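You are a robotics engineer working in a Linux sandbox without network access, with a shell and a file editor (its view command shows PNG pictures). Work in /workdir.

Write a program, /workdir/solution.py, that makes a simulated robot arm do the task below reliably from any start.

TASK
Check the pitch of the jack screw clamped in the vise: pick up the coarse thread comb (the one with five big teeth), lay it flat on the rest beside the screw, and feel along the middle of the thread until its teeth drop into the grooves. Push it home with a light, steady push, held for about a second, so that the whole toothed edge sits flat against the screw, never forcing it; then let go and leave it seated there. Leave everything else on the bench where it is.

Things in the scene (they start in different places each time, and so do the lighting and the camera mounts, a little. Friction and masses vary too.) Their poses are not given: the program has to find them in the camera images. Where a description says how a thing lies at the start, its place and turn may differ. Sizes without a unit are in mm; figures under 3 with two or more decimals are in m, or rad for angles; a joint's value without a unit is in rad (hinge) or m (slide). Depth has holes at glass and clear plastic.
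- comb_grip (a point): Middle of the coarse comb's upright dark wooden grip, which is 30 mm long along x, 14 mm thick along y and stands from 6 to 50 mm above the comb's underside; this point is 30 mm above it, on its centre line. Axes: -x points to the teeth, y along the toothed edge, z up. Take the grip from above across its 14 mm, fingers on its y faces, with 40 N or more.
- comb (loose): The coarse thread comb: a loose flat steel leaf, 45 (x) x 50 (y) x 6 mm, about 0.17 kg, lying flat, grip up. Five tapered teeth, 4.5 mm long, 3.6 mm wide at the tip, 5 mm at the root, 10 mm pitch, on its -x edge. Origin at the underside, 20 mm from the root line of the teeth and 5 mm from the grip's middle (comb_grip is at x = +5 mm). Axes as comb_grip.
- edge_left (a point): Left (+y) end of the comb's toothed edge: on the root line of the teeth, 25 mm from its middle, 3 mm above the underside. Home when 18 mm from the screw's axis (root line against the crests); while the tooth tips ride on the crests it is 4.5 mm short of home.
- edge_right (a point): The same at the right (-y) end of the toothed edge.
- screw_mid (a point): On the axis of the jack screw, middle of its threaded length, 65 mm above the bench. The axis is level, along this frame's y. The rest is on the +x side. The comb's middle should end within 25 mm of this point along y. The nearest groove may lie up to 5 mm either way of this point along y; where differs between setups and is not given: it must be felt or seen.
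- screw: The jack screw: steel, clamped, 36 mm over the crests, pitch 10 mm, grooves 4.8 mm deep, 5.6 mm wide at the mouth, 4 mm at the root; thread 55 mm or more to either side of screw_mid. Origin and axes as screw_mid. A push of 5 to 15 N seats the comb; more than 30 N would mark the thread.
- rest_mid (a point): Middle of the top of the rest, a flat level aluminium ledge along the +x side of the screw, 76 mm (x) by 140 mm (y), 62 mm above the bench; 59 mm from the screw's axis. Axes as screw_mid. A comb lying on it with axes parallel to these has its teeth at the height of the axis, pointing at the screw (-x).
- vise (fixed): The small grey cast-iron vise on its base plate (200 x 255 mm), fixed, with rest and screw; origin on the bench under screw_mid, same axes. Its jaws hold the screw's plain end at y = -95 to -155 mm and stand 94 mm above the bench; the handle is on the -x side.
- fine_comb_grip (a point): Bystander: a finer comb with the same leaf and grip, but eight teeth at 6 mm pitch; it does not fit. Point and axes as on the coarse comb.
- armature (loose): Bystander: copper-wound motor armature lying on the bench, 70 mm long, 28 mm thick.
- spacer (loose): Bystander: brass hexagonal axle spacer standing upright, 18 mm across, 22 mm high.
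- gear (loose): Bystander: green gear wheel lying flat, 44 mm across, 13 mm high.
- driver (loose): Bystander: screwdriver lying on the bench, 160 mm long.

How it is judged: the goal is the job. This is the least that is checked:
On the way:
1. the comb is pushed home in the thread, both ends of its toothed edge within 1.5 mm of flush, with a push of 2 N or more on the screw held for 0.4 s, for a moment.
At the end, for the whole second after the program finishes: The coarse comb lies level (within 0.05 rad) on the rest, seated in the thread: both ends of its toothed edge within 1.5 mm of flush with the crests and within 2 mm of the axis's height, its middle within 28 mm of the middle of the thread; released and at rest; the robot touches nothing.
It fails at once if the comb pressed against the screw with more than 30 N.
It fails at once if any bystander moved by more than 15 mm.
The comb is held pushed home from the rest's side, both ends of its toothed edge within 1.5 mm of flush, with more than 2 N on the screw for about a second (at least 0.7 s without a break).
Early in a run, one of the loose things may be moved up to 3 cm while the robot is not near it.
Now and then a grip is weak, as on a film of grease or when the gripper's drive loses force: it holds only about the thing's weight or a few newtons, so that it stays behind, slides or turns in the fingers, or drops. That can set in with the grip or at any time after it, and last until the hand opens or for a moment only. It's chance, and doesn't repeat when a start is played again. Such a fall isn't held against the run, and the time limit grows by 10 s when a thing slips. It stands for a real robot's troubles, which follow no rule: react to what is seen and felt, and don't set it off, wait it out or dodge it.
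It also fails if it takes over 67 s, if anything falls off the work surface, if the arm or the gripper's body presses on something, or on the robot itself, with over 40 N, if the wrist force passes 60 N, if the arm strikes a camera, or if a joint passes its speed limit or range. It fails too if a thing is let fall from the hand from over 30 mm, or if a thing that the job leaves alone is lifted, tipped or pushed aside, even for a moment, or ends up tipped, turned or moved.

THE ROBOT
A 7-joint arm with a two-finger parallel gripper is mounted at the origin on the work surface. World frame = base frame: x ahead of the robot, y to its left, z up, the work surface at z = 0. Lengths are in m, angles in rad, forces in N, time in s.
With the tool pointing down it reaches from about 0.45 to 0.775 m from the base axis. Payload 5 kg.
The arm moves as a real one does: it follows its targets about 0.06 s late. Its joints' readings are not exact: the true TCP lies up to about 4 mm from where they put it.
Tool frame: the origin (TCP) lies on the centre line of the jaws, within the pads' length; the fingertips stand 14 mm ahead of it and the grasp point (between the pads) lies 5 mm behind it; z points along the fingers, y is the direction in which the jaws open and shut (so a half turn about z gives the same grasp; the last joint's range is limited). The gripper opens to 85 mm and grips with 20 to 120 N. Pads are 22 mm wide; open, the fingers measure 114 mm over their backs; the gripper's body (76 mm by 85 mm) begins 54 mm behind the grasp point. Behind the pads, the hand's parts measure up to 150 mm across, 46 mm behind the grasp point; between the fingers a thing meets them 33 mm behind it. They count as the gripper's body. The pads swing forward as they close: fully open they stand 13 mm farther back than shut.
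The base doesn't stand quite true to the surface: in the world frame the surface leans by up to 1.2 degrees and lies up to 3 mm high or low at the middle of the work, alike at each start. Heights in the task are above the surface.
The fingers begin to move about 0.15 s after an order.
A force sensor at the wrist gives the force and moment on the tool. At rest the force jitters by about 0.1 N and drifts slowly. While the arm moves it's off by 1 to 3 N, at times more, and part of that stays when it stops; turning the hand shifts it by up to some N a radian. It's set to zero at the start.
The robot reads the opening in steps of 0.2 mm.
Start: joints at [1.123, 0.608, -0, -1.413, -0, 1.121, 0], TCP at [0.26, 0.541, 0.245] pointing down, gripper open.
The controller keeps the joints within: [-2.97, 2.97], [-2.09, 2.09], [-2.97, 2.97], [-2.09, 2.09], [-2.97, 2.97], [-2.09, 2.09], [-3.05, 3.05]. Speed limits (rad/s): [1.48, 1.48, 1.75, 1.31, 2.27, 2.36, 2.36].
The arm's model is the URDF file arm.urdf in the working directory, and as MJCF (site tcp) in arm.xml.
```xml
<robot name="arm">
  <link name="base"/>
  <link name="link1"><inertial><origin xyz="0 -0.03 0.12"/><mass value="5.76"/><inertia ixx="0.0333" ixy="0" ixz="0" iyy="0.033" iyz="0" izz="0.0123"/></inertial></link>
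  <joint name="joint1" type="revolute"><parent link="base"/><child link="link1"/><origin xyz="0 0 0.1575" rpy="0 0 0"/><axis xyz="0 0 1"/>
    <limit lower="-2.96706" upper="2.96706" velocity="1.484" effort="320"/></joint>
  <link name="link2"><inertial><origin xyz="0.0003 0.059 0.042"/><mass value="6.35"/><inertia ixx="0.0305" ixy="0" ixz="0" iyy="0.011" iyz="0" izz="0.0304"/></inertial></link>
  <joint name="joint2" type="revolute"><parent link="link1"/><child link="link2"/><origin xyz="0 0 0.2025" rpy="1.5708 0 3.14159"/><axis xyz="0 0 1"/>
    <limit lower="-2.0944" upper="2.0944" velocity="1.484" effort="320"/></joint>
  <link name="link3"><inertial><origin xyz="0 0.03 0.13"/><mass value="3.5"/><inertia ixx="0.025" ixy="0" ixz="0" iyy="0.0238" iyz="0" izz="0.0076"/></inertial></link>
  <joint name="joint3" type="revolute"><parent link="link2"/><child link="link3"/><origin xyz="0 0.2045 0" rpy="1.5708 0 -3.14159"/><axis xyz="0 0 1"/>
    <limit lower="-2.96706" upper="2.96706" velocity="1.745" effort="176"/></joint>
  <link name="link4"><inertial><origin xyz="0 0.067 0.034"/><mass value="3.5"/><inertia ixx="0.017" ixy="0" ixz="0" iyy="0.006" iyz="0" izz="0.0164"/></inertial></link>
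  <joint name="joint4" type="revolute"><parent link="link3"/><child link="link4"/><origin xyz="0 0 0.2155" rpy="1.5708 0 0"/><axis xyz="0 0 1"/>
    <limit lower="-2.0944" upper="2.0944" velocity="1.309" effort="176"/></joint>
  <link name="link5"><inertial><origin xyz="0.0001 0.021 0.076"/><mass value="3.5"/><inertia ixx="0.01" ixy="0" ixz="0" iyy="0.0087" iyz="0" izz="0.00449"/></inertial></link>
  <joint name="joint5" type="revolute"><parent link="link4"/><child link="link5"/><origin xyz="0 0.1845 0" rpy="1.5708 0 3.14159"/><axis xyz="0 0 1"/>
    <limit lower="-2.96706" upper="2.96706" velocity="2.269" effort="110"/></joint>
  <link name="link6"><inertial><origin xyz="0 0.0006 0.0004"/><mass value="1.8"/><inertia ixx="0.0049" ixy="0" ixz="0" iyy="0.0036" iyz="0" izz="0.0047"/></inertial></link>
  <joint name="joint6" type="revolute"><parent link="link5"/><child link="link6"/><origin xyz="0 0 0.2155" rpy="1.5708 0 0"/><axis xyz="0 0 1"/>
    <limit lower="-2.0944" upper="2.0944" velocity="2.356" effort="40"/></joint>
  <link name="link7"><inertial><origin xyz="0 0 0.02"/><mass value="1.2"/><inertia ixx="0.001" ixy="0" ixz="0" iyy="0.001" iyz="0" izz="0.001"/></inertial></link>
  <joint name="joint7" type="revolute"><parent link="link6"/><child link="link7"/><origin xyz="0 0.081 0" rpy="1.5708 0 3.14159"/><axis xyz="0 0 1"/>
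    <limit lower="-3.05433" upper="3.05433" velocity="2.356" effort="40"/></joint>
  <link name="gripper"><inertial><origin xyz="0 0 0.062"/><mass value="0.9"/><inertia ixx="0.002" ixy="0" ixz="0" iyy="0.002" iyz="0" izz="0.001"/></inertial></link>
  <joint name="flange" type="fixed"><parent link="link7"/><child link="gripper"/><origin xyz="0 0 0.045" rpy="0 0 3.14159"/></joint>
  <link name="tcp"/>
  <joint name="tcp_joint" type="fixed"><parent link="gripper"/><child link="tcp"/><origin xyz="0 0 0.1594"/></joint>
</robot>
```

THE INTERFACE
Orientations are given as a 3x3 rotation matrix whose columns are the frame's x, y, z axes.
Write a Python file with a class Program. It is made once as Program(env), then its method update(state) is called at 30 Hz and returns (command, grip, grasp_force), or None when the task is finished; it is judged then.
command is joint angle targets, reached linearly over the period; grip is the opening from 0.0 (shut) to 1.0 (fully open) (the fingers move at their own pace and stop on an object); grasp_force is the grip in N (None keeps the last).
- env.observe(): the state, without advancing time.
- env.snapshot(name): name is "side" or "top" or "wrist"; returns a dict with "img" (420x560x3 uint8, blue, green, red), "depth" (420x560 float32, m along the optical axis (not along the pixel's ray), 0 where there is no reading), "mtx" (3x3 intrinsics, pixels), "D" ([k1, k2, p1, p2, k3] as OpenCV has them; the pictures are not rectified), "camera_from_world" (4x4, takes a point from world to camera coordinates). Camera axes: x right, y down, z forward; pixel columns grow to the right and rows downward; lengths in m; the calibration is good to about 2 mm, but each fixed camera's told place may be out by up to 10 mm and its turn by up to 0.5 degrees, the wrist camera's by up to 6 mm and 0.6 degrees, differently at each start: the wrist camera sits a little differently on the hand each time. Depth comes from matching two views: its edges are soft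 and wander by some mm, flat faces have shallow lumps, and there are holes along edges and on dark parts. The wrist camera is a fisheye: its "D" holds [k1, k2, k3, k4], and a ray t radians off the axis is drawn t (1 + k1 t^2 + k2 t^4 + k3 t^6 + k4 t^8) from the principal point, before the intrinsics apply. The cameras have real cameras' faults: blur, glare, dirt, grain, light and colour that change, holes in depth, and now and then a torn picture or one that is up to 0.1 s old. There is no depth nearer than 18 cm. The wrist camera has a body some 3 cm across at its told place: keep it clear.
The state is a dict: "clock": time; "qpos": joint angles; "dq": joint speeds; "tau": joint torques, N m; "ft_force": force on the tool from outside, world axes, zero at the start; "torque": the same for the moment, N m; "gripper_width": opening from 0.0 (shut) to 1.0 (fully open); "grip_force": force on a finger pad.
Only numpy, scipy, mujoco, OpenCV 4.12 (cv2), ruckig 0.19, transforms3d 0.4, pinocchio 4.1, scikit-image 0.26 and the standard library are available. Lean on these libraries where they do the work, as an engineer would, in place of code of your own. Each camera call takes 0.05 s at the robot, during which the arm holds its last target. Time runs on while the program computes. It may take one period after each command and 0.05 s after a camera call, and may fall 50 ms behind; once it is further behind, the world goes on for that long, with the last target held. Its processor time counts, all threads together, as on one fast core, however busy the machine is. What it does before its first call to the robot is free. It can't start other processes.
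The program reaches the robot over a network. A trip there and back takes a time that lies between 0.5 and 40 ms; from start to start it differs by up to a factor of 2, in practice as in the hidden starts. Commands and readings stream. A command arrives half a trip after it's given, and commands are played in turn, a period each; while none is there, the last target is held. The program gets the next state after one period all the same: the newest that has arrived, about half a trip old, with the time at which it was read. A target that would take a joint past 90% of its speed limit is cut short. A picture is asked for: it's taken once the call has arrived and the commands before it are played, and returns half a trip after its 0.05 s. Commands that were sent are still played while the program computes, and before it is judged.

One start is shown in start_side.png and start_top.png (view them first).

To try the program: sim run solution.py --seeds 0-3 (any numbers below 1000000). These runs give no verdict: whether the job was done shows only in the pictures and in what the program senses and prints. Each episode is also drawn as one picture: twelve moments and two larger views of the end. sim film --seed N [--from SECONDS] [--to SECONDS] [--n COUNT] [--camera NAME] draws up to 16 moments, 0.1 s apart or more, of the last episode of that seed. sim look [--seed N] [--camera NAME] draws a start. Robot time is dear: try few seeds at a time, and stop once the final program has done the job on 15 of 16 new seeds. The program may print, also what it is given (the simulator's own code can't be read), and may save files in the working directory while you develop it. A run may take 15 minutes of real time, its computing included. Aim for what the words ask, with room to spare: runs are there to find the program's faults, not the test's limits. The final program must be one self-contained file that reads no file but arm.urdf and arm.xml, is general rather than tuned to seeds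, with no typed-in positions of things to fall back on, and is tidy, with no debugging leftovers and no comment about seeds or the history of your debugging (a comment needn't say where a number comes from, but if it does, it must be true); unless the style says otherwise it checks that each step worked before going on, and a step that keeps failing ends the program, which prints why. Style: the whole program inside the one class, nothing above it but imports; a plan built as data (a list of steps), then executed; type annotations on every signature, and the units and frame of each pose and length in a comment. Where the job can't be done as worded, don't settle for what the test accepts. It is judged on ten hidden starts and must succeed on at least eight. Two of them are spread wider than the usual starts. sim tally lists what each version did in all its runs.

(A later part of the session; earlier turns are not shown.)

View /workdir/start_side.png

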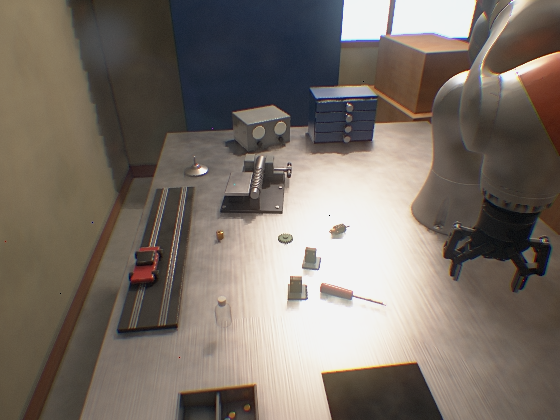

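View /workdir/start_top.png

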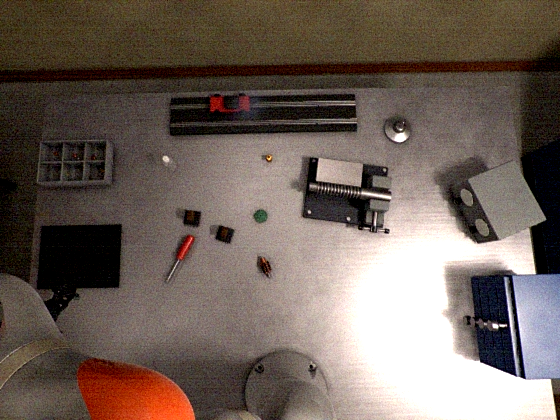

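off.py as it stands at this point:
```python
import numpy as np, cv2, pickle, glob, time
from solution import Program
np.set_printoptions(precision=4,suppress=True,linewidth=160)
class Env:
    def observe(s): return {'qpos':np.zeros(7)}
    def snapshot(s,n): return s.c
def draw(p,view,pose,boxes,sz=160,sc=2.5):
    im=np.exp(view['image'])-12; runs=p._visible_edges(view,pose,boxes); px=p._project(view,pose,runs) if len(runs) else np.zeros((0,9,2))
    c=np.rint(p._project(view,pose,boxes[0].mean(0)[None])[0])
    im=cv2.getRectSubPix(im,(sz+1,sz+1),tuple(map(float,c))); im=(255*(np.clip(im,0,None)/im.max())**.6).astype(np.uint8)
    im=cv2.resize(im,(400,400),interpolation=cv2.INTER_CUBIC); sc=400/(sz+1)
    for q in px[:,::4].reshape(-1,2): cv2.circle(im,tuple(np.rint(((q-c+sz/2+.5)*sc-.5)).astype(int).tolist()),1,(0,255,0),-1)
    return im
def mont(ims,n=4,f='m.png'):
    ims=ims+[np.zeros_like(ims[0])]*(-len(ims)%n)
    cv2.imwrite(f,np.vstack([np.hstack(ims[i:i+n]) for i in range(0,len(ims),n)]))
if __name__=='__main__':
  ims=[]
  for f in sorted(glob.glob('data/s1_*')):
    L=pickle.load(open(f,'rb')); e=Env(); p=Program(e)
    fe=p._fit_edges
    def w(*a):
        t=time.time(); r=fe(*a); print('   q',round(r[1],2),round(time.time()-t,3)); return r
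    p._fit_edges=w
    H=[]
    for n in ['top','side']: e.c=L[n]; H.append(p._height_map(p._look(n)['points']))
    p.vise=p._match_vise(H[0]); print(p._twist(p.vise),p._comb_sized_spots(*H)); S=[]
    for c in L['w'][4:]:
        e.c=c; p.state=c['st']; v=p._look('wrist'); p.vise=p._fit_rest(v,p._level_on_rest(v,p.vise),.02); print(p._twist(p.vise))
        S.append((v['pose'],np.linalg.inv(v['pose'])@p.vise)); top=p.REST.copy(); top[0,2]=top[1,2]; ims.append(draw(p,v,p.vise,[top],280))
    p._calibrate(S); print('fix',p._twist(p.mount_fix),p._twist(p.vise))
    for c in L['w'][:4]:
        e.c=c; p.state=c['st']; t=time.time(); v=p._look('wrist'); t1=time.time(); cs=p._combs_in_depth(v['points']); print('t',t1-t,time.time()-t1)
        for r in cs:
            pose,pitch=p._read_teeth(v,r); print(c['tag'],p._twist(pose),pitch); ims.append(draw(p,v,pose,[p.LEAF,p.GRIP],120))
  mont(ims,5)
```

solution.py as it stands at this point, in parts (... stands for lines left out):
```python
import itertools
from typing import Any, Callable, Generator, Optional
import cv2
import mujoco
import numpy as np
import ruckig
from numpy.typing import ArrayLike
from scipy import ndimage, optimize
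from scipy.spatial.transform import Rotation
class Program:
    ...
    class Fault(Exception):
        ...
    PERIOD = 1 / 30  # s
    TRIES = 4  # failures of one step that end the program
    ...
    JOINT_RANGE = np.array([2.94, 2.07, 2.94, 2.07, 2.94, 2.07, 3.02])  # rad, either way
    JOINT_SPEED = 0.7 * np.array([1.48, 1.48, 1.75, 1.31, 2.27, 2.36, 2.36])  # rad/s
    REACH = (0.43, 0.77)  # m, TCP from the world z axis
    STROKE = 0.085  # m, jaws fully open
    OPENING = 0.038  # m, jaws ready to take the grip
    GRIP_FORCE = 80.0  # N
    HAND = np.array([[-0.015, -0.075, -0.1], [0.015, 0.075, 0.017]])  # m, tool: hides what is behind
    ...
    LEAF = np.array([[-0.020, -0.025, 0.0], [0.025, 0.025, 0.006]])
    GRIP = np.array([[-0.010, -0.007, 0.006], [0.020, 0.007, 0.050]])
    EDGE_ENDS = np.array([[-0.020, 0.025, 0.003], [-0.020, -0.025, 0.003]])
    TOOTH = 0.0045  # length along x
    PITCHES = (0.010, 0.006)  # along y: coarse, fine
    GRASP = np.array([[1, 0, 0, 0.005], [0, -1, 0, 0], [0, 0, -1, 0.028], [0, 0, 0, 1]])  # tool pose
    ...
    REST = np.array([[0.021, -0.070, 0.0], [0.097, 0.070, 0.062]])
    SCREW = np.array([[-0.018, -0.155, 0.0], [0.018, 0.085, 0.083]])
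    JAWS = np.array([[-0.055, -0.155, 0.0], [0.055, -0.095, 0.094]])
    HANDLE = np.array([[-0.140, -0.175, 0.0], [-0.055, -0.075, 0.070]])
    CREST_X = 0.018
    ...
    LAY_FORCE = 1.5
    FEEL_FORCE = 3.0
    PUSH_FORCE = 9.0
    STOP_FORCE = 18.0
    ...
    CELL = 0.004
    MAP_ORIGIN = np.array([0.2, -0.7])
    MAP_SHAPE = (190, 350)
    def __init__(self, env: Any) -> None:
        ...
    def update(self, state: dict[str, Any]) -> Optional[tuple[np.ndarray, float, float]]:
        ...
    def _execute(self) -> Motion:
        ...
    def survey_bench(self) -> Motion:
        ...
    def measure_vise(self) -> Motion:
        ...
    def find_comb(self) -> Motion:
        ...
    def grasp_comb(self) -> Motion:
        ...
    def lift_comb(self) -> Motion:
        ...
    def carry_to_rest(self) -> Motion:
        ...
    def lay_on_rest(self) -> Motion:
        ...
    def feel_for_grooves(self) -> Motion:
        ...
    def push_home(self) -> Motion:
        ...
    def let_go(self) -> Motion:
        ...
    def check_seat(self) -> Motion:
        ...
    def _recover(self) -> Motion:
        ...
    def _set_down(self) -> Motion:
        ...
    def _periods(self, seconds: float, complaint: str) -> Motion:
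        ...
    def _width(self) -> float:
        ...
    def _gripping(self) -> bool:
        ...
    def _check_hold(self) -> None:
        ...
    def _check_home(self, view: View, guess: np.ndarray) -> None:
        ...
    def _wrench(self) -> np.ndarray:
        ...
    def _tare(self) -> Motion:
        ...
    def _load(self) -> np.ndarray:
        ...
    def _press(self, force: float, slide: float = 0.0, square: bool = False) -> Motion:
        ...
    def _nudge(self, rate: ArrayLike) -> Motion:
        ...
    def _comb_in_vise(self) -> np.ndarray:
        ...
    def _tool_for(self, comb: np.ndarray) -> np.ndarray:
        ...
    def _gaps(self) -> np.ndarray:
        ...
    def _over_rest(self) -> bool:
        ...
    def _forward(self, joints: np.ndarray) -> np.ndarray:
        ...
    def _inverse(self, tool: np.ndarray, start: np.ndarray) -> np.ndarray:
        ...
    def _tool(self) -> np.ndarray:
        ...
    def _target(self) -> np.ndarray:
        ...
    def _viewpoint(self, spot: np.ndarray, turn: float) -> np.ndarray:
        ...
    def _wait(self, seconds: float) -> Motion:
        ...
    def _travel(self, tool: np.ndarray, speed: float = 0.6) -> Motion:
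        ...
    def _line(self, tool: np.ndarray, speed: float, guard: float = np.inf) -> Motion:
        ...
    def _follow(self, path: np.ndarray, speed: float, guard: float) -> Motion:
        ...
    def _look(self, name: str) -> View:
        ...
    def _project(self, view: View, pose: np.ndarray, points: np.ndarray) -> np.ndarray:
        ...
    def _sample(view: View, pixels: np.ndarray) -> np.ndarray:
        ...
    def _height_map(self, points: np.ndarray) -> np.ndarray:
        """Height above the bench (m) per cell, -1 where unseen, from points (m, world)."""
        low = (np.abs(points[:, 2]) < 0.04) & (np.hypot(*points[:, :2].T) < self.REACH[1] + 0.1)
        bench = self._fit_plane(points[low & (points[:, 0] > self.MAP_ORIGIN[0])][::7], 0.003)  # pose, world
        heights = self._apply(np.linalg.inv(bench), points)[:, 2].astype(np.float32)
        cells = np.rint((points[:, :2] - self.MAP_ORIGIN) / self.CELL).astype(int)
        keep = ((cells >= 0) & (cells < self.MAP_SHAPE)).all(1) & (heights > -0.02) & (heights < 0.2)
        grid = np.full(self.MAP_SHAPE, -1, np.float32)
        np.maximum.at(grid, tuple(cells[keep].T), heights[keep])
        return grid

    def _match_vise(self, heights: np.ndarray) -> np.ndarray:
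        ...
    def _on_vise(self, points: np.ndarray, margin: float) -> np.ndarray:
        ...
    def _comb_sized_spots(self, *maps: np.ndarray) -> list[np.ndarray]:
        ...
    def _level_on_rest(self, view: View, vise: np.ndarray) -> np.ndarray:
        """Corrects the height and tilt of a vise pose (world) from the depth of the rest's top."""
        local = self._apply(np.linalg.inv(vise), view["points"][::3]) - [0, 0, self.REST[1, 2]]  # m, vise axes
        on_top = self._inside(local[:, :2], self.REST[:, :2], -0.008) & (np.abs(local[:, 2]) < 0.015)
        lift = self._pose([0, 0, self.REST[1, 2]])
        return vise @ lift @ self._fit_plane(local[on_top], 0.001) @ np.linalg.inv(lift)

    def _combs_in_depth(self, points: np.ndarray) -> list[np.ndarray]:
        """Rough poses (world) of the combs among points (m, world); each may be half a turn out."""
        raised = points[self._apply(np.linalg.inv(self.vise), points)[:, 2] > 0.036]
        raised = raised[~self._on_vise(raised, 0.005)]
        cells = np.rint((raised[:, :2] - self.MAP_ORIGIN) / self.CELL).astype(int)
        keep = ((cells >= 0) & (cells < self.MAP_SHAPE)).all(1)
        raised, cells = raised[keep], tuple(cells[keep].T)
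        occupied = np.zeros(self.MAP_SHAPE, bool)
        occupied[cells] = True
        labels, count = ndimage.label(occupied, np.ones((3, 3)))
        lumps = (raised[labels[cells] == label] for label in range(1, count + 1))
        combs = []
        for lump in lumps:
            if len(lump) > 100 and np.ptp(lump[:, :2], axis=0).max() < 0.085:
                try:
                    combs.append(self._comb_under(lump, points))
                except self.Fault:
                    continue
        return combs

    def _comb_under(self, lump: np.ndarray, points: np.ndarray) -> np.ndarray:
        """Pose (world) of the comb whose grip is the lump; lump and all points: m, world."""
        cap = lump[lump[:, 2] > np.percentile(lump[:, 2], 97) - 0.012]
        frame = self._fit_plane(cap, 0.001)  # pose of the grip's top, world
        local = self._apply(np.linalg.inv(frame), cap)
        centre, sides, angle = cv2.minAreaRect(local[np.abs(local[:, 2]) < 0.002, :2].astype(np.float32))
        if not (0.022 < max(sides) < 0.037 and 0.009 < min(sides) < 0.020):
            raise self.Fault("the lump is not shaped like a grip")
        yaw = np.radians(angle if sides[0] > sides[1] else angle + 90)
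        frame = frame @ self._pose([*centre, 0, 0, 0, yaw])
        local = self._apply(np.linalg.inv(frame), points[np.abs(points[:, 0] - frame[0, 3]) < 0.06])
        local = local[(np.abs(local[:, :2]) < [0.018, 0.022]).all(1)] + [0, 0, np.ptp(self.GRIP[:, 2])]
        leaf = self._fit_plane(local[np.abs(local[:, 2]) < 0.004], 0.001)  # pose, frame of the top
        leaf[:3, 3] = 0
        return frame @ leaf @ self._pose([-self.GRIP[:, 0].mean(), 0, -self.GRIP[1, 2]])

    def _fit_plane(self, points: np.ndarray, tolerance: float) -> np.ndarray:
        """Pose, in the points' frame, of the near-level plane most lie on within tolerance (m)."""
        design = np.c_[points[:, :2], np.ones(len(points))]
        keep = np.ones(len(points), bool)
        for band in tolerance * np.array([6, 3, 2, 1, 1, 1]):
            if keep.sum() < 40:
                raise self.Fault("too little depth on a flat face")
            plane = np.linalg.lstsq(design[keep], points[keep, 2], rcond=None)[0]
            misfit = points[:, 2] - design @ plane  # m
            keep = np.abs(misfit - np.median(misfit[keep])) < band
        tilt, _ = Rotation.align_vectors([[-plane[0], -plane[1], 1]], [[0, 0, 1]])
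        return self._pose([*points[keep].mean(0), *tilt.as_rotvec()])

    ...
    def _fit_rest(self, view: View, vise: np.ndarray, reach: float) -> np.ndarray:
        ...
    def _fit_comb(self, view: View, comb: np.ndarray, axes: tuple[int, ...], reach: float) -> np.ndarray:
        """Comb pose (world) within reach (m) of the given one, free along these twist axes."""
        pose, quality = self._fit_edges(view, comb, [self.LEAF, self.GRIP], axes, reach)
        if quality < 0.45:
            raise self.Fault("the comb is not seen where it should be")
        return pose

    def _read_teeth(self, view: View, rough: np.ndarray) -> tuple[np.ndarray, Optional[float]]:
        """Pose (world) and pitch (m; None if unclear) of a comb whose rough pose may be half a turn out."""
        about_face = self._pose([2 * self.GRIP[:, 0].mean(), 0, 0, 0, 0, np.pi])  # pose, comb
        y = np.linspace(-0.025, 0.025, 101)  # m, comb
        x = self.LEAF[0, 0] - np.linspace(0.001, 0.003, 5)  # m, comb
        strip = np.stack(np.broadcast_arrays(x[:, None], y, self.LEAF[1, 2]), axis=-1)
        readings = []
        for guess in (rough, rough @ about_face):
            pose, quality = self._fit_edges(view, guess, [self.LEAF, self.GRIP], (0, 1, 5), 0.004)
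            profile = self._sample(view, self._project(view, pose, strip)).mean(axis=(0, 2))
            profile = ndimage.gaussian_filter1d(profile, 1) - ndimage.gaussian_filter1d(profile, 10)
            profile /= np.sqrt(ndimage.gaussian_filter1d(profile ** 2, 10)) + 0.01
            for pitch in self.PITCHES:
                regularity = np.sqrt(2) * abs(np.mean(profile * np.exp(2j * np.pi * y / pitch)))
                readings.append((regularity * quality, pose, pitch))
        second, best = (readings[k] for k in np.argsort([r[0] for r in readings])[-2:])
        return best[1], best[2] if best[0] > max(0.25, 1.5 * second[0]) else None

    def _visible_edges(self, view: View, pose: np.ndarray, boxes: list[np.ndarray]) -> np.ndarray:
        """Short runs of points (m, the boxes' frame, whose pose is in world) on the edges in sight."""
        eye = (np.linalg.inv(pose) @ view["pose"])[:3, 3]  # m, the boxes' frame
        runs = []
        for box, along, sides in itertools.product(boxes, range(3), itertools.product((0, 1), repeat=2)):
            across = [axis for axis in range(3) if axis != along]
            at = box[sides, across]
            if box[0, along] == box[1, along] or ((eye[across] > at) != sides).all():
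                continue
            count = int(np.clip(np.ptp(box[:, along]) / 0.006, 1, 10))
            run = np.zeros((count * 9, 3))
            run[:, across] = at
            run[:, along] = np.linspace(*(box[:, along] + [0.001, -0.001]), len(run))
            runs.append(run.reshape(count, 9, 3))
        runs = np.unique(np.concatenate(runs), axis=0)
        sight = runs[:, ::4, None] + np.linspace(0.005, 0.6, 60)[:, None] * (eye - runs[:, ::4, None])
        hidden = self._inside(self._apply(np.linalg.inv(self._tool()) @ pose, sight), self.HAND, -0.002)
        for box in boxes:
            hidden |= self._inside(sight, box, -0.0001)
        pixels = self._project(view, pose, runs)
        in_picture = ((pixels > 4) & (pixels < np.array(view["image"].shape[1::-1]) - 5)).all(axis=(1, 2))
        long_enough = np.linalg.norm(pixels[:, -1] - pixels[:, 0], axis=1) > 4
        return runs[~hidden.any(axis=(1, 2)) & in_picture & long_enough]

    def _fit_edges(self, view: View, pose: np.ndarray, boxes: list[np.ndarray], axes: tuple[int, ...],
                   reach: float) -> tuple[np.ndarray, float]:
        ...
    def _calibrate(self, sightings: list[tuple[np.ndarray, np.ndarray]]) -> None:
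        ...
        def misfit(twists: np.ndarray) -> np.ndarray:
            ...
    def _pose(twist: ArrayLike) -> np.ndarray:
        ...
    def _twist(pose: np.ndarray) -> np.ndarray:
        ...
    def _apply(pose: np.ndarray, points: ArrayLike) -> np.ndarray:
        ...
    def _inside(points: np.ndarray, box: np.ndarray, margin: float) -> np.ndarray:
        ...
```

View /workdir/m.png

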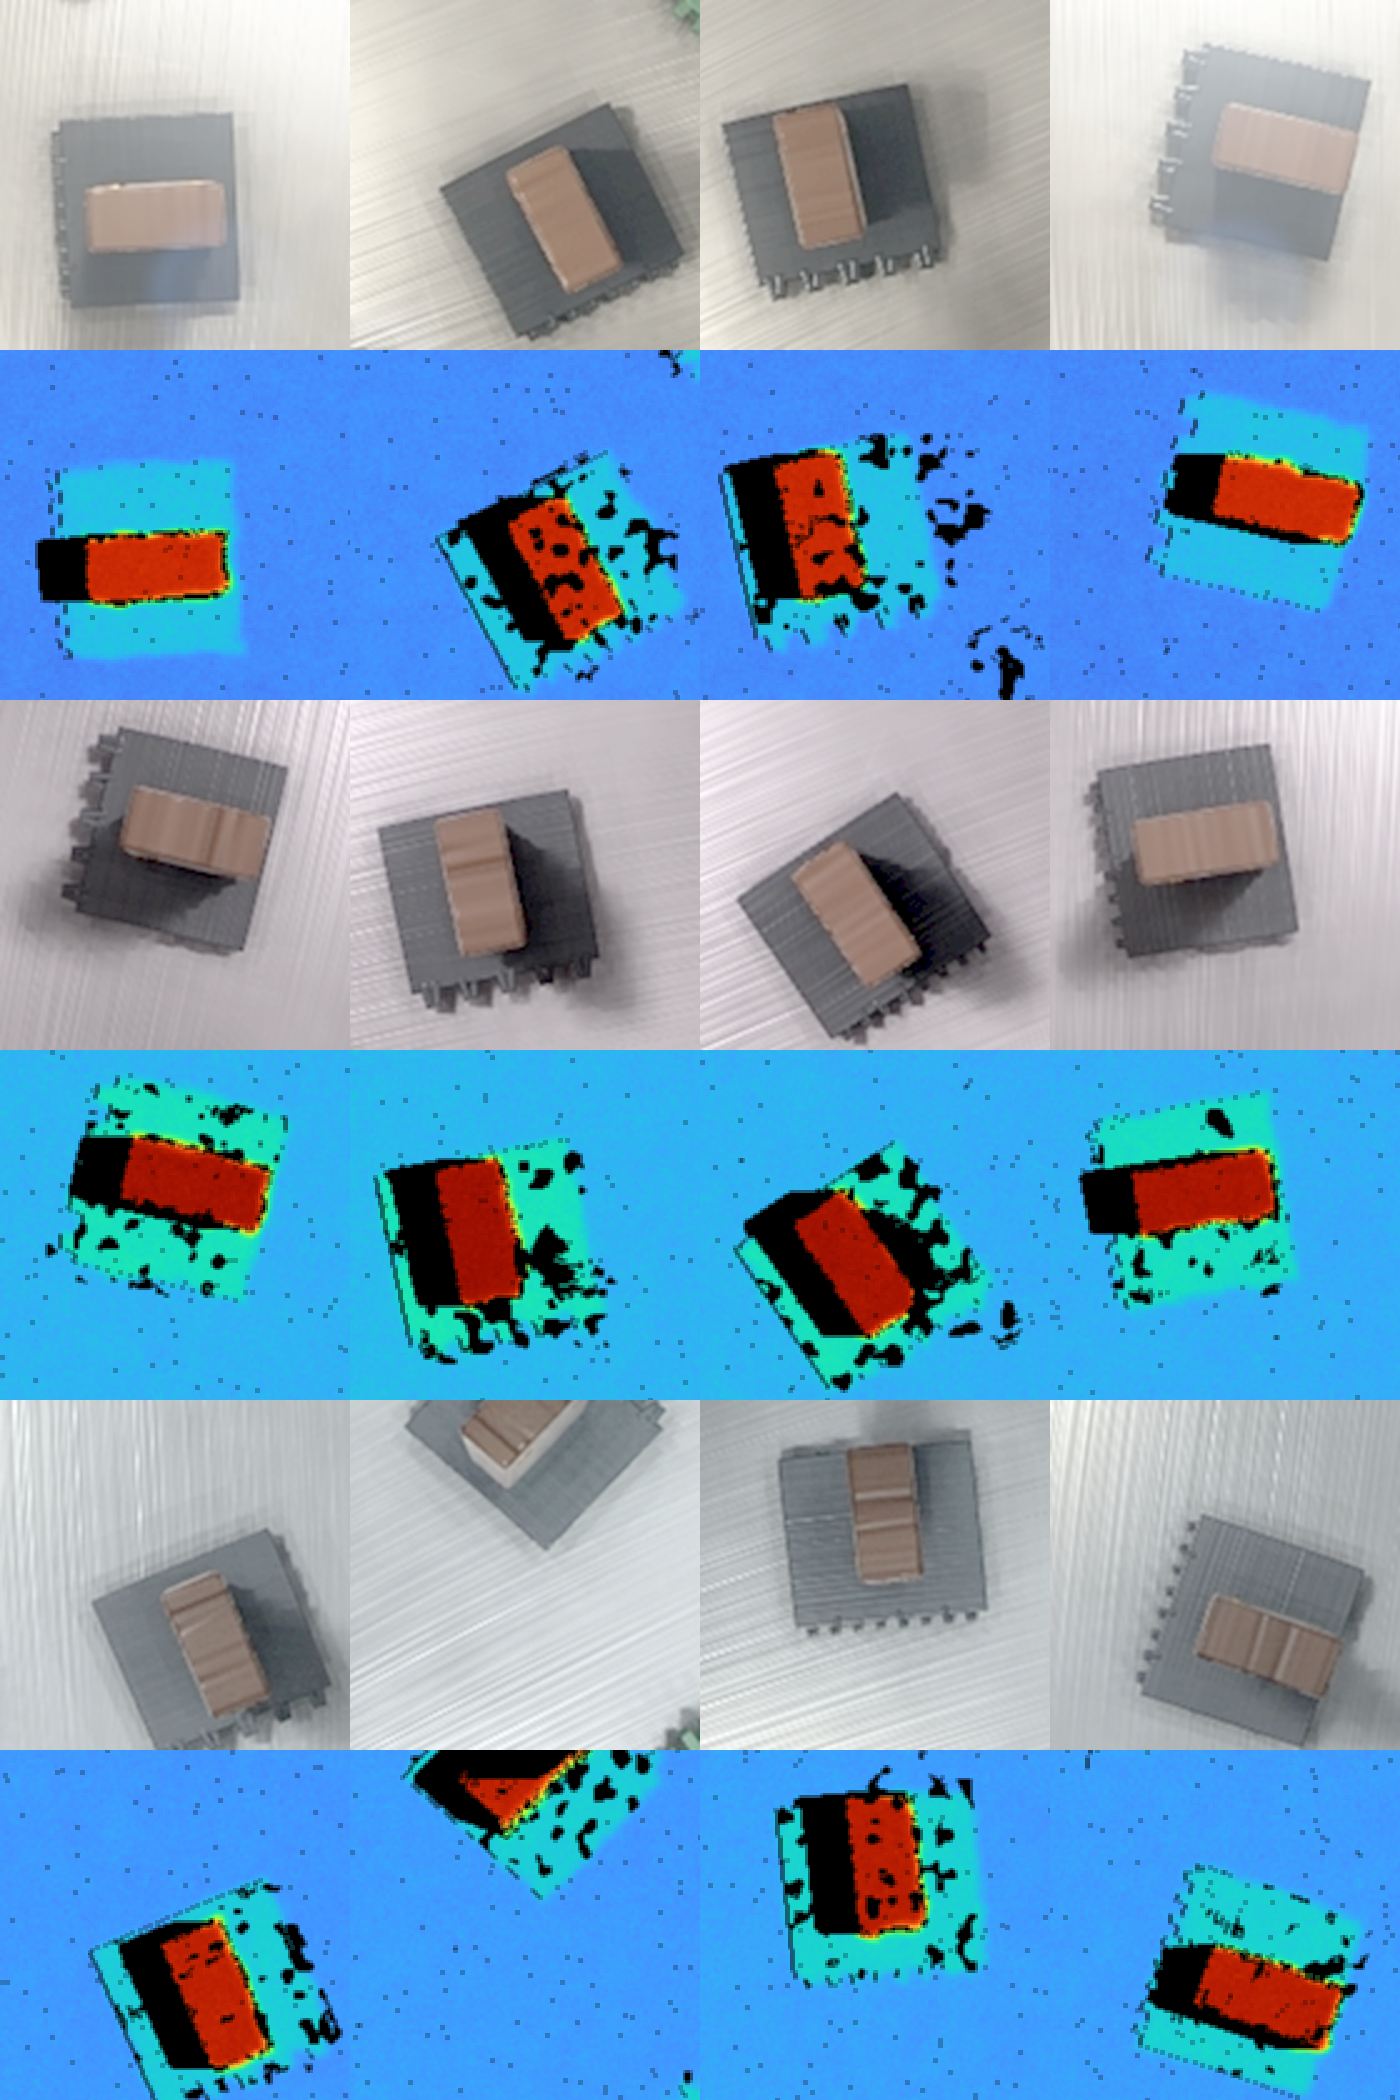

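```bash
cd /workdir; python3 - <<'E'
s=open('solution.py').read()
a=s.index('        local = self._apply(np.linalg.inv(vise), view["points"][::3])'); b=s.index('    def _combs_in_depth')
s=s[:a]+'''        local = self._apply(np.linalg.inv(vise), view["points"][::3])  # m, vise
        on_top = self._inside(local[:, :2], self.REST[:, :2], -0.008) & (np.abs(local[:, 2] - self.REST[1, 2]) < 0.02)
        top = self._fit_plane(local[on_top], 0.001)  # pose, vise
        return vise @ top @ self._pose(-np.r_[top[:2, 3], self.REST[1, 2]])

'''+s[b:]
open('solution.py','w').write(s)
E
sed -i 's/        second, best = (readings/        if getattr(self,"dbg",0): print("     teeth",np.round([r[0] for r in readings],2))\n&/' solution.py; sed -i 's/p=Program(e)$/p=Program(e); p.dbg=1/' off.py; python3 off.py
```

View /workdir/m.png

```text
[ 0.436  -0.228   0.      0.      0.     -0.2618] [array([0.5159, 0.1799, 0.    ]), array([0.686 , 0.1636, 0.    ]), array([0.2806, 0.636 , 0.    ]), array([ 0.6771, -0.4296,  0.    ])]
   q 0.93 0.034
[ 0.4226 -0.2309  0.0013 -0.0055  0.0045 -0.2539]
   q 0.9 0.032
[ 0.4269 -0.235   0.0007 -0.0036  0.0001 -0.2558]
fix [-0.001  -0.0041 -0.0011  0.0015 -0.0042 -0.0011] [ 0.4278 -0.2298  0.001  -0.0008  0.0029 -0.2548]
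t 0.011244058609008789 0.0132598876953125
   q 0.69 0.02
   q 0.7 0.018
     teeth [0.08 0.07 0.15 0.06]
('c', 0, 1.3) [ 0.51    0.1788  0.0023 -0.0009  0.0035 -3.0259] None
   q 0.53 0.025
   q 0.6 0.025
     teeth [0.22 0.05 0.43 0.01]
('c', 0, 1.3) [ 0.6897  0.1743  0.0024  0.0011  0.0035 -0.246 ] 0.01
t 0.008425712585449219 0.009521007537841797
   q 0.75 0.016
   q 0.64 0.016
     teeth [0.07 0.28 0.05 0.03]
('c', 0, -0.7) [ 0.5046  0.1788  0.0026  0.0031 -0.0009  0.1168] 0.006
t 0.0099334716796875 0.010590314865112305
   q 0.51 0.022
   q 0.7 0.024
     teeth [0.03 0.04 0.41 0.07]
('c', 1, -0.7) [ 0.6894  0.1759  0.0025 -0.0009 -0.0005 -0.2569] 0.01
t 0.007666826248168945 0.01637554168701172
   q 0.67 0.033
   q 0.59 0.032
     teeth [0.2  0.31 0.07 0.08]
('c', 1, 1.3) [0.5046 0.18   0.0021 0.003  0.0056 0.112 ] 0.006
   q 0.46 0.017
   q 0.61 0.017
     teeth [0.02 0.03 0.36 0.07]
('c', 1, 1.3) [ 0.69    0.1756  0.0021  0.0095 -0.0067 -0.2569] 0.01
[ 0.568  -0.172   0.      0.      0.      0.0873] [array([0.5199, 0.2699, 0.    ]), array([0.6227, 0.1987, 0.    ]), array([0.7489, 0.2956, 0.    ]), array([0.2072, 0.6472, 0.    ])]
   q 0.91 0.03
[ 0.5636 -0.1647  0.0051  0.0052  0.0058  0.0436]
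   q 0.95 0.027
[ 0.564  -0.1652  0.0048 -0.0011  0.0071  0.0417]
fix [-0.0007  0.0004  0.0001  0.0036  0.0025  0.0007] [ 0.5642 -0.1648  0.0048  0.002   0.0028  0.0426]
t 0.006081104278564453 0.012109041213989258
   q 0.72 0.017
   q 0.71 0.018
     teeth [0.22 0.24 0.13 0.09]
('c', 0, 1.3) [ 0.5177  0.2772  0.0066  0.0095 -0.0047 -0.0348] None
   q 0.63 0.021
   q 0.55 0.018
     teeth [0.1  0.34 0.1  0.08]
('c', 0, 1.3) [0.6159 0.2019 0.0059 0.0046 0.0039 0.1507] 0.006
t 0.00978851318359375 0.008983612060546875
   q 0.59 0.019
   q 0.77 0.017
     teeth [0.1  0.03 0.18 0.21]
('c', 0, -0.7) [ 0.5175  0.2773  0.0071  0.0095 -0.0057 -0.0416] None
t 0.006002902984619141 0.009425640106201172
   q 0.77 0.015
   q 0.56 0.014
     teeth [0.18 0.2  0.08 0.02]
('c', 1, -0.7) [0.6166 0.2025 0.0064 0.0016 0.0038 0.1785] None
t 0.006426811218261719 0.007979631423950195
   q 0.77 0.018
   q 0.72 0.017
     teeth [0.16 0.48 0.13 0.07]
('c', 1, 1.3) [0.6171 0.2025 0.006  0.0043 0.0008 0.1812] 0.006
[ 0.584  -0.132   0.      0.      0.      0.2618] [array([0.6557, 0.1352, 0.    ]), array([0.4766, 0.1808, 0.    ]), array([0.2896, 0.6235, 0.    ]), array([0.253, 0.66 , 0.   ])]
   q 0.95 0.031
[ 0.587  -0.146   0.0031  0.0028  0.0047  0.2668]
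   q 0.95 0.027
[ 0.5866 -0.1519  0.0029 -0.0017  0.0051  0.2668]
fix [ 0.0035 -0.0023 -0.0006  0.0026  0.0021  0.0006] [ 0.5911 -0.1493  0.0029  0.0006  0.0021  0.2668]
t 0.006880283355712891 0.011569976806640625
   q 0.66 0.02
   q 0.75 0.021
     teeth [0.18 0.1  0.12 0.35]
('c', 0, 1.3) [ 0.4803  0.1827  0.0039  0.0044 -0.0071 -0.203 ] 0.006
   q 0.7 0.018
   q 0.57 0.016
     teeth [0.27 0.14 0.03 0.13]
('c', 0, 1.3) [ 0.6648  0.1311  0.0038 -0.0012 -0.0028  1.9201] 0.01
t 0.007022380828857422 0.003843545913696289
t 0.008098840713500977 0.010468721389770508
   q 0.66 0.017
   q 0.68 0.015
     teeth [0.27 0.06 0.06 0.63]
('c', 1, -0.7) [ 0.481   0.1828  0.0045  0.0035 -0.0016 -0.2153] 0.006
t 0.0074274539947509766 0.011208057403564453
   q 0.57 0.019
   q 0.63 0.018
     teeth [0.21 0.16 0.08 0.58]
('c', 1, 1.3) [ 0.4813  0.1822  0.0043  0.0001 -0.0049 -0.2118] 0.006
   q 0.59 0.029
   q 0.49 0.025
     teeth [0.32 0.02 0.11 0.11]
('c', 1, 1.3) [ 0.6885  0.1204  0.0039 -0.0191  0.0047  1.9314] 0.01
```

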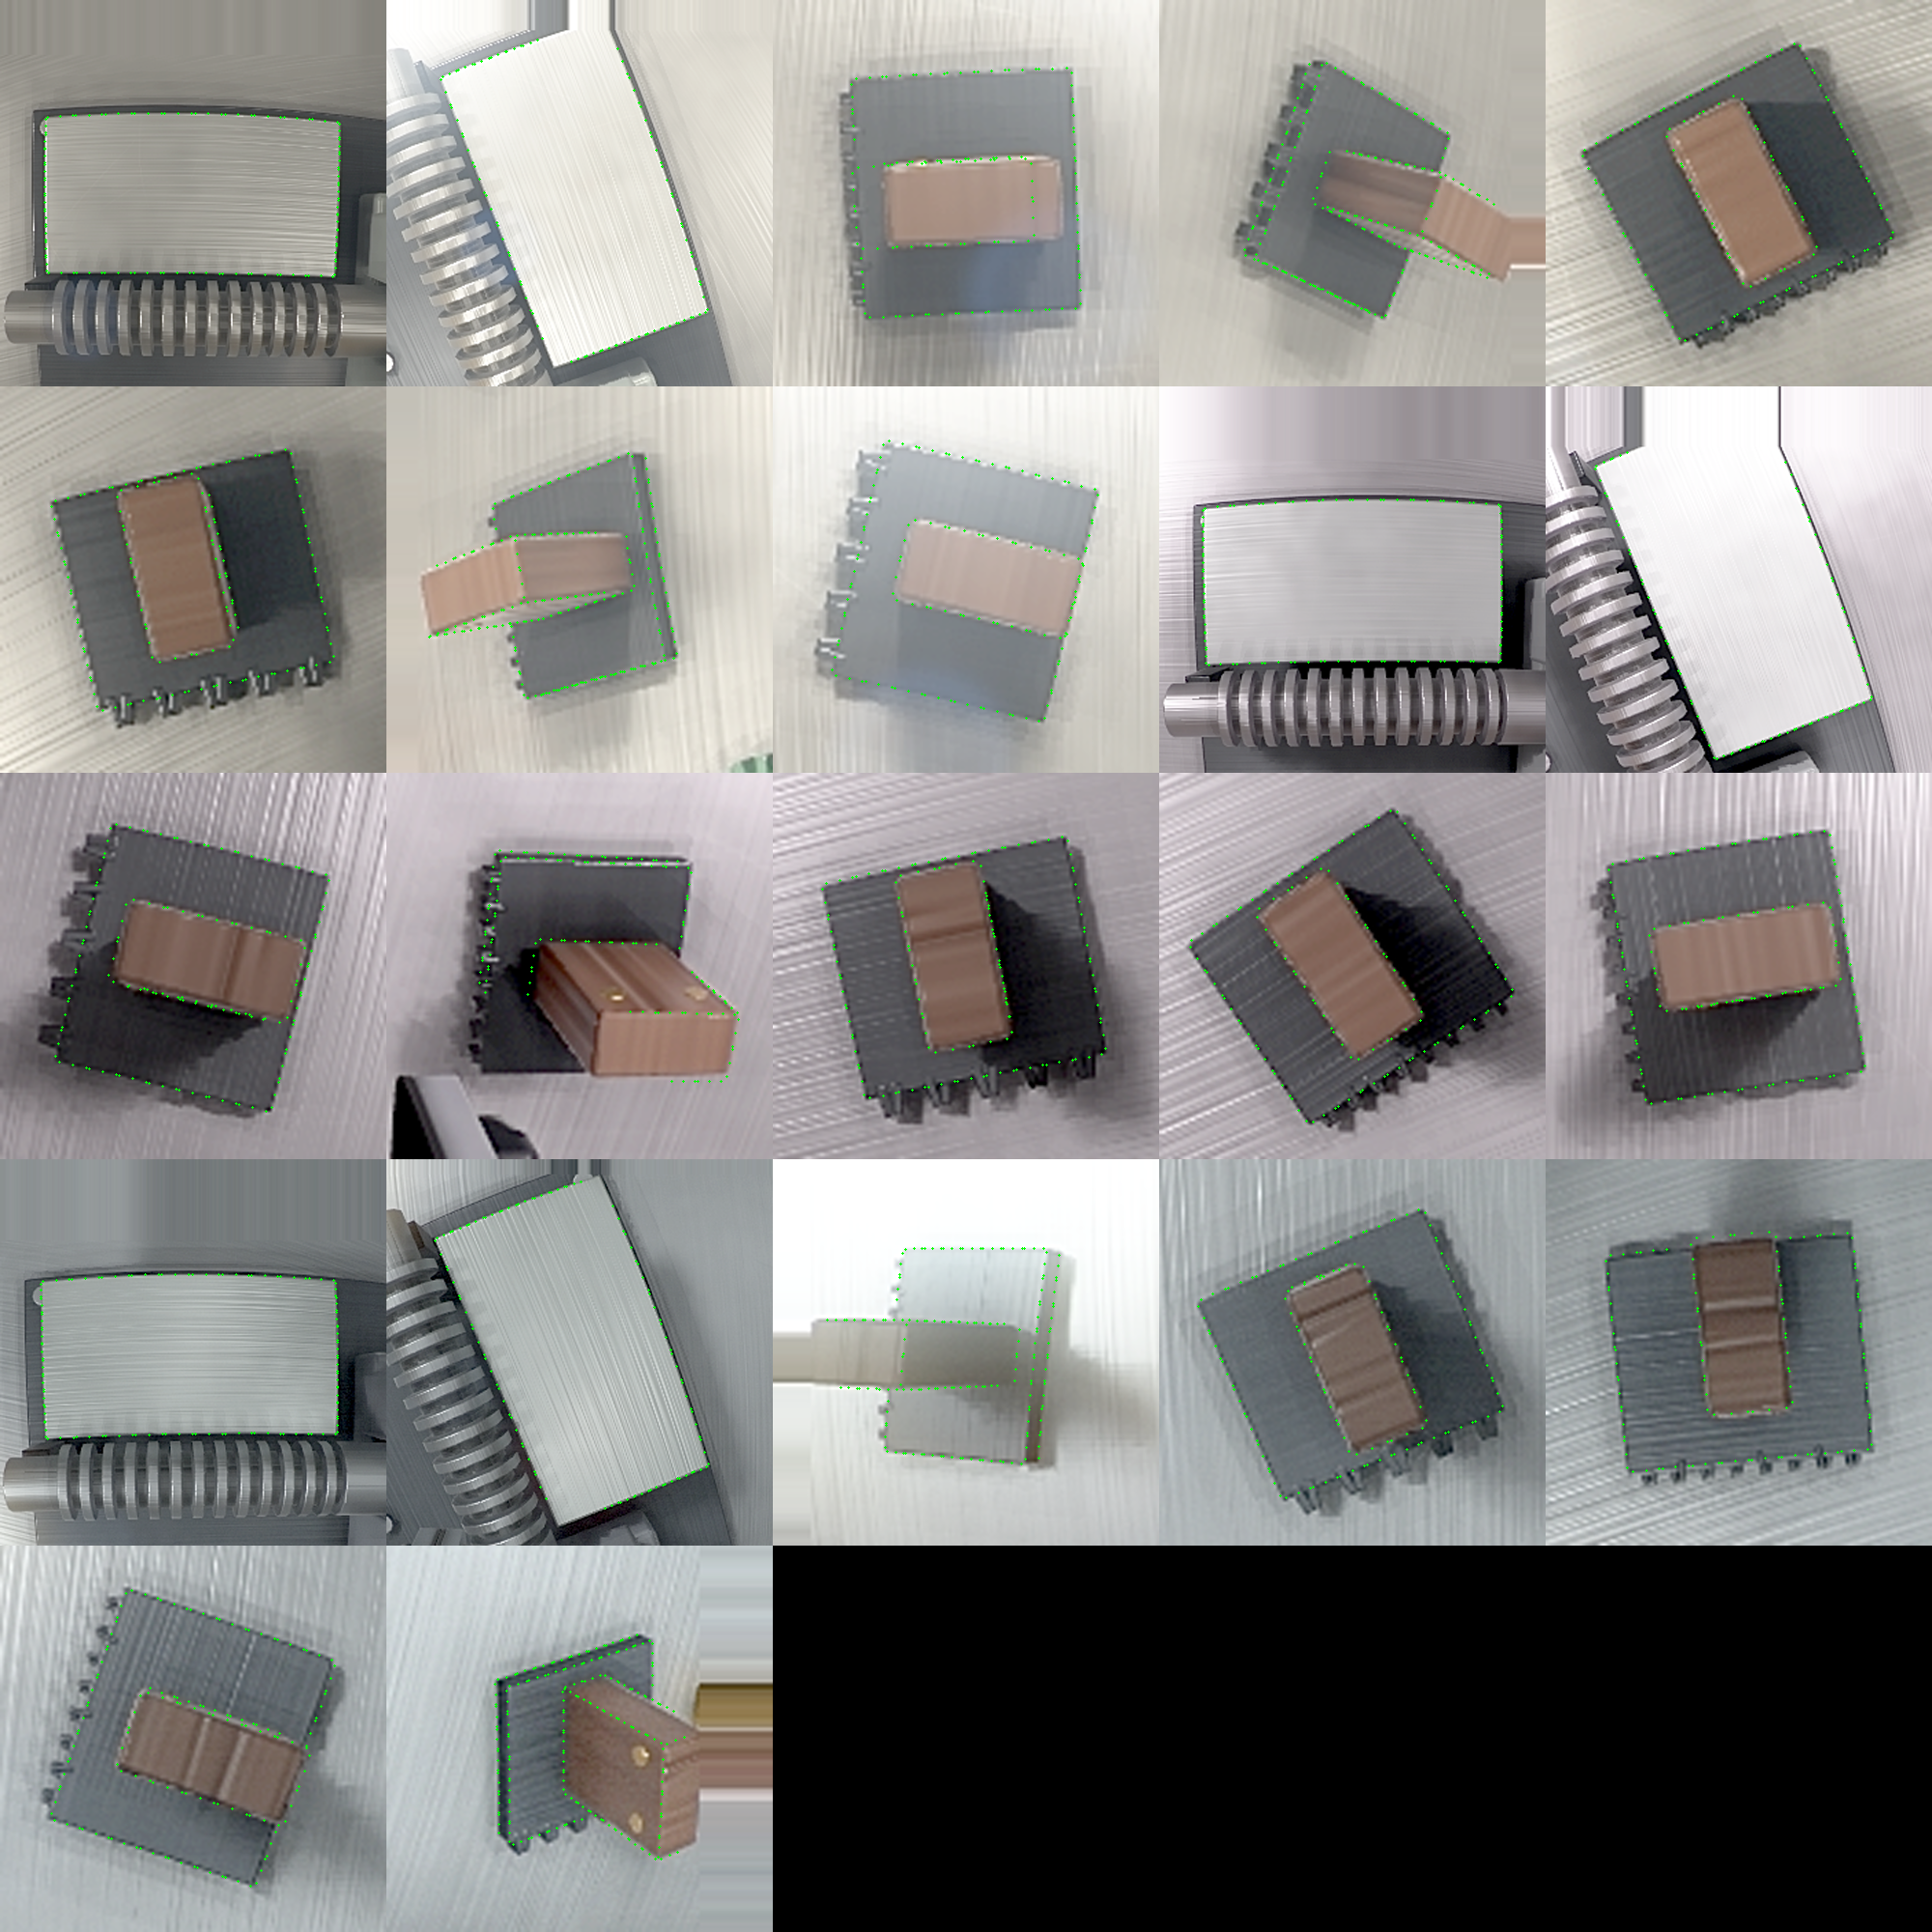

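```bash
cd /workdir; python3 - <<'E'
s=open('solution.py').read()
a=s.index('    def _read_teeth'); b=s.index('    def _visible_edges')
s=s[:a]+'''    def _read_teeth(self, view: View, rough: np.ndarray) -> tuple[np.ndarray, Optional[float]]:
        """Pose (world) and pitch (m; None if unclear) of a comb, from how its toothed edge repeats."""
        pose, _ = self._fit_edges(view, rough, [self.LEAF, self.GRIP], (0, 1, 5), 0.004)
        spacing = 0.00025  # m, comb y
        y = np.arange(*self.LEAF[:, 1], spacing)  # m, comb
        x = self.LEAF[0, 0] - np.linspace(0.0005, 0.004, 8)  # m, comb
        points = np.stack(np.broadcast_arrays(x[:, None], y, self.LEAF[1, 2]), axis=-1)
        strip = self._sample(view, self._project(view, pose, points)).mean(2)
        strip = ndimage.gaussian_filter1d(strip, 2) - ndimage.gaussian_filter1d(strip, 16)
        strip /= np.sqrt(ndimage.gaussian_filter1d((strip ** 2).mean(0), 20)) + 0.01
        likeness = []
        for pitch in self.PITCHES:
            lags = round(pitch / spacing) * np.array([1, 2])
            likeness.append(np.mean([(strip[:, lag:] * strip[:, :-lag]).mean() for lag in lags]))
        if getattr(self,"dbg",0): print("     teeth",np.round(likeness,2))
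        clear = max(likeness) > 0.2 and np.ptp(likeness) > 0.25
        return pose, self.PITCHES[np.argmax(likeness)] if clear else None

'''+s[b:]
a=s.index('        local = local[(np.abs(local[:, :2]) < [0.018'); b=s.index('    def _fit_plane')
s=s[:a]+'''        local = local[(np.abs(local[:, :2]) < [0.03, 0.022]).all(1)] + [0, 0, np.ptp(self.GRIP[:, 2])]
        leaf = self._fit_plane(local[(np.abs(local[:, ::2]) < [0.018, 0.004]).all(1)], 0.001)  # pose, grip's top
        on_leaf = local[np.abs(self._apply(np.linalg.inv(leaf), local)[:, 2]) < 0.0015]
        teeth_ahead = on_leaf[np.abs(on_leaf[:, 0]) > 0.0215, 0].sum() > 0  # the leaf is longer on their side
        if getattr(self,"dbg",0): print("     ends",(on_leaf[:,0]>.0215).sum(),(on_leaf[:,0]<-.0215).sum(),np.round(sides,4))
        leaf[:3, 3] = 0
        frame = frame @ leaf @ self._pose([0, 0, 0, 0, 0, np.pi * teeth_ahead])
        return frame @ self._pose([-self.GRIP[:, 0].mean(), 0, -self.GRIP[1, 2]])

'''+s[b:]
s=s.replace("(m, world); each may be half a turn out.","(m, world).")
open('solution.py','w').write(s)
E
python3 off.py | grep -v '^t\|   q'
cat > t.py <<'E'
from off import *
p=Program(Env()); p.JOINT_RANGE=p.JOINT_RANGE+[0,0,0,0,0,0,1]
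for r in (.44,.55,.75):
  for z in (.03,.13):
    print(r,z,[np.round(p._inverse(p._pose([r,0,z,np.pi,0,0]),np.array([0,.6,e,-1.4,0,1.1,0]))[[0,4,6]],2) for e in (0,.3,.6,.9)])
E
python3 t.py
```

```text
[ 0.436  -0.228   0.      0.      0.     -0.2618] [array([0.5159, 0.1799, 0.    ]), array([0.686 , 0.1636, 0.    ]), array([0.2806, 0.636 , 0.    ]), array([ 0.6771, -0.4296,  0.    ])]
[ 0.4226 -0.2309  0.0013 -0.0055  0.0045 -0.2539]
[ 0.4269 -0.235   0.0007 -0.0036  0.0001 -0.2558]
fix [-0.001  -0.0041 -0.0011  0.0015 -0.0042 -0.0011] [ 0.4278 -0.2298  0.001  -0.0008  0.0029 -0.2548]
     ends 1 139 [0.0288 0.013 ]
     ends 308 5 [0.0135 0.0303]
     teeth [-0.03  0.21]
('c', 0, 1.3) [0.5051 0.1784 0.0023 0.0023 0.0006 0.1157] None
     teeth [ 0.58 -0.17]
('c', 0, 1.3) [ 0.6897  0.1743  0.0024  0.0011  0.0035 -0.246 ] 0.01
     ends 0 298 [0.0287 0.0131]
     teeth [-0.05  0.22]
('c', 0, -0.7) [ 0.5046  0.1788  0.0026  0.0031 -0.0009  0.1168] 0.006
     ends 407 0 [0.0131 0.0293]
     teeth [ 0.62 -0.2 ]
('c', 1, -0.7) [ 0.6894  0.1759  0.0025 -0.0009 -0.0005 -0.2569] 0.01
     ends 2 70 [0.0324 0.0136]
     ends 276 17 [0.0127 0.0293]
     teeth [-0.01  0.19]
('c', 1, 1.3) [0.5046 0.18   0.0021 0.003  0.0056 0.112 ] None
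     teeth [ 0.63 -0.14]
('c', 1, 1.3) [ 0.69    0.1756  0.0021  0.0095 -0.0067 -0.2569] 0.01
[ 0.568  -0.172   0.      0.      0.      0.0873] [array([0.5199, 0.2699, 0.    ]), array([0.6227, 0.1987, 0.    ]), array([0.7489, 0.2956, 0.    ]), array([0.2072, 0.6472, 0.    ])]
[ 0.5636 -0.1647  0.0051  0.0052  0.0058  0.0436]
[ 0.564  -0.1652  0.0048 -0.0011  0.0071  0.0417]
fix [-0.0007  0.0004  0.0001  0.0036  0.0025  0.0007] [ 0.5642 -0.1648  0.0048  0.002   0.0028  0.0426]
     ends 0 276 [0.0288 0.0135]
     ends 8 220 [0.0276 0.0134]
     teeth [ 0.29 -0.13]
('c', 0, 1.3) [ 0.5177  0.2772  0.0066  0.0095 -0.0047 -0.0348] 0.01
     teeth [-0.11  0.33]
('c', 0, 1.3) [0.6159 0.2019 0.0059 0.0046 0.0039 0.1507] 0.006
     ends 351 0 [0.0132 0.0287]
     teeth [ 0.18 -0.15]
('c', 0, -0.7) [ 0.5175  0.2773  0.0071  0.0095 -0.0057 -0.0416] None
     ends 0 291 [0.0283 0.0137]
     teeth [-0.03  0.35]
('c', 1, -0.7) [0.6166 0.2025 0.0064 0.0016 0.0038 0.1785] 0.006
     ends 0 153 [0.0283 0.013 ]
     teeth [-0.19  0.41]
('c', 1, 1.3) [0.6171 0.2025 0.006  0.0043 0.0008 0.1812] 0.006
[ 0.584  -0.132   0.      0.      0.      0.2618] [array([0.6557, 0.1352, 0.    ]), array([0.4766, 0.1808, 0.    ]), array([0.2896, 0.6235, 0.    ]), array([0.253, 0.66 , 0.   ])]
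[ 0.587  -0.146   0.0031  0.0028  0.0047  0.2668]
[ 0.5866 -0.1519  0.0029 -0.0017  0.0051  0.2668]
fix [ 0.0035 -0.0023 -0.0006  0.0026  0.0021  0.0006] [ 0.5911 -0.1493  0.0029  0.0006  0.0021  0.2668]
     ends 108 3 [0.0113 0.0319]
     ends 0 303 [0.013  0.0298]
     teeth [-0.09  0.2 ]
('c', 0, 1.3) [ 0.4803  0.1827  0.0039  0.0044 -0.0071 -0.203 ] 0.006
     teeth [ 0.23 -0.15]
('c', 0, 1.3) [ 0.6648  0.1311  0.0038 -0.0012 -0.0028  1.9201] 0.01
     ends 346 3 [0.0133 0.0286]
     teeth [-0.45  0.79]
('c', 1, -0.7) [ 0.481   0.1828  0.0045  0.0035 -0.0016 -0.2153] 0.006
     ends 212 15 [0.0133 0.0286]
     ends 0 45 [0.0134 0.0292]
     teeth [-0.44  0.8 ]
('c', 1, 1.3) [ 0.4813  0.1822  0.0043  0.0001 -0.0049 -0.2118] 0.006
     teeth [ 0.39 -0.16]
('c', 1, 1.3) [ 0.6885  0.1204  0.0039 -0.0191  0.0047  1.9314] 0.01
0.44 0.03 [array([-0., -0.,  0.]), array([-0.25, -0.45,  0.39]), array([-0.48, -0.83,  0.7 ]), array([-0.7 , -1.14,  0.91])]
0.44 0.13 [array([-0., -0.,  0.]), array([-0.25, -0.23,  0.2 ]), array([-0.49, -0.47,  0.41]), array([-0.7 , -0.73,  0.62])]
0.55 0.03 [array([ 0., -0.,  0.]), array([-0.22, -0.38,  0.28]), array([-0.42, -0.73,  0.53]), array([-0.6 , -1.04,  0.72])]
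0.55 0.13 [array([ 0., -0.,  0.]), array([-0.22, -0.26,  0.19]), array([-0.42, -0.52,  0.39]), array([-0.6 , -0.79,  0.57])]
0.75 0.03 [array([0., 0., 0.]), array([-0.12, -0.32,  0.13]), array([-0.22, -0.63,  0.25]), array([-0.31, -0.94,  0.34])]
0.75 0.13 [array([0., 0., 0.]), array([-0.12, -0.28,  0.12]), array([-0.22, -0.57,  0.22]), array([-0.31, -0.86,  0.31])]
```

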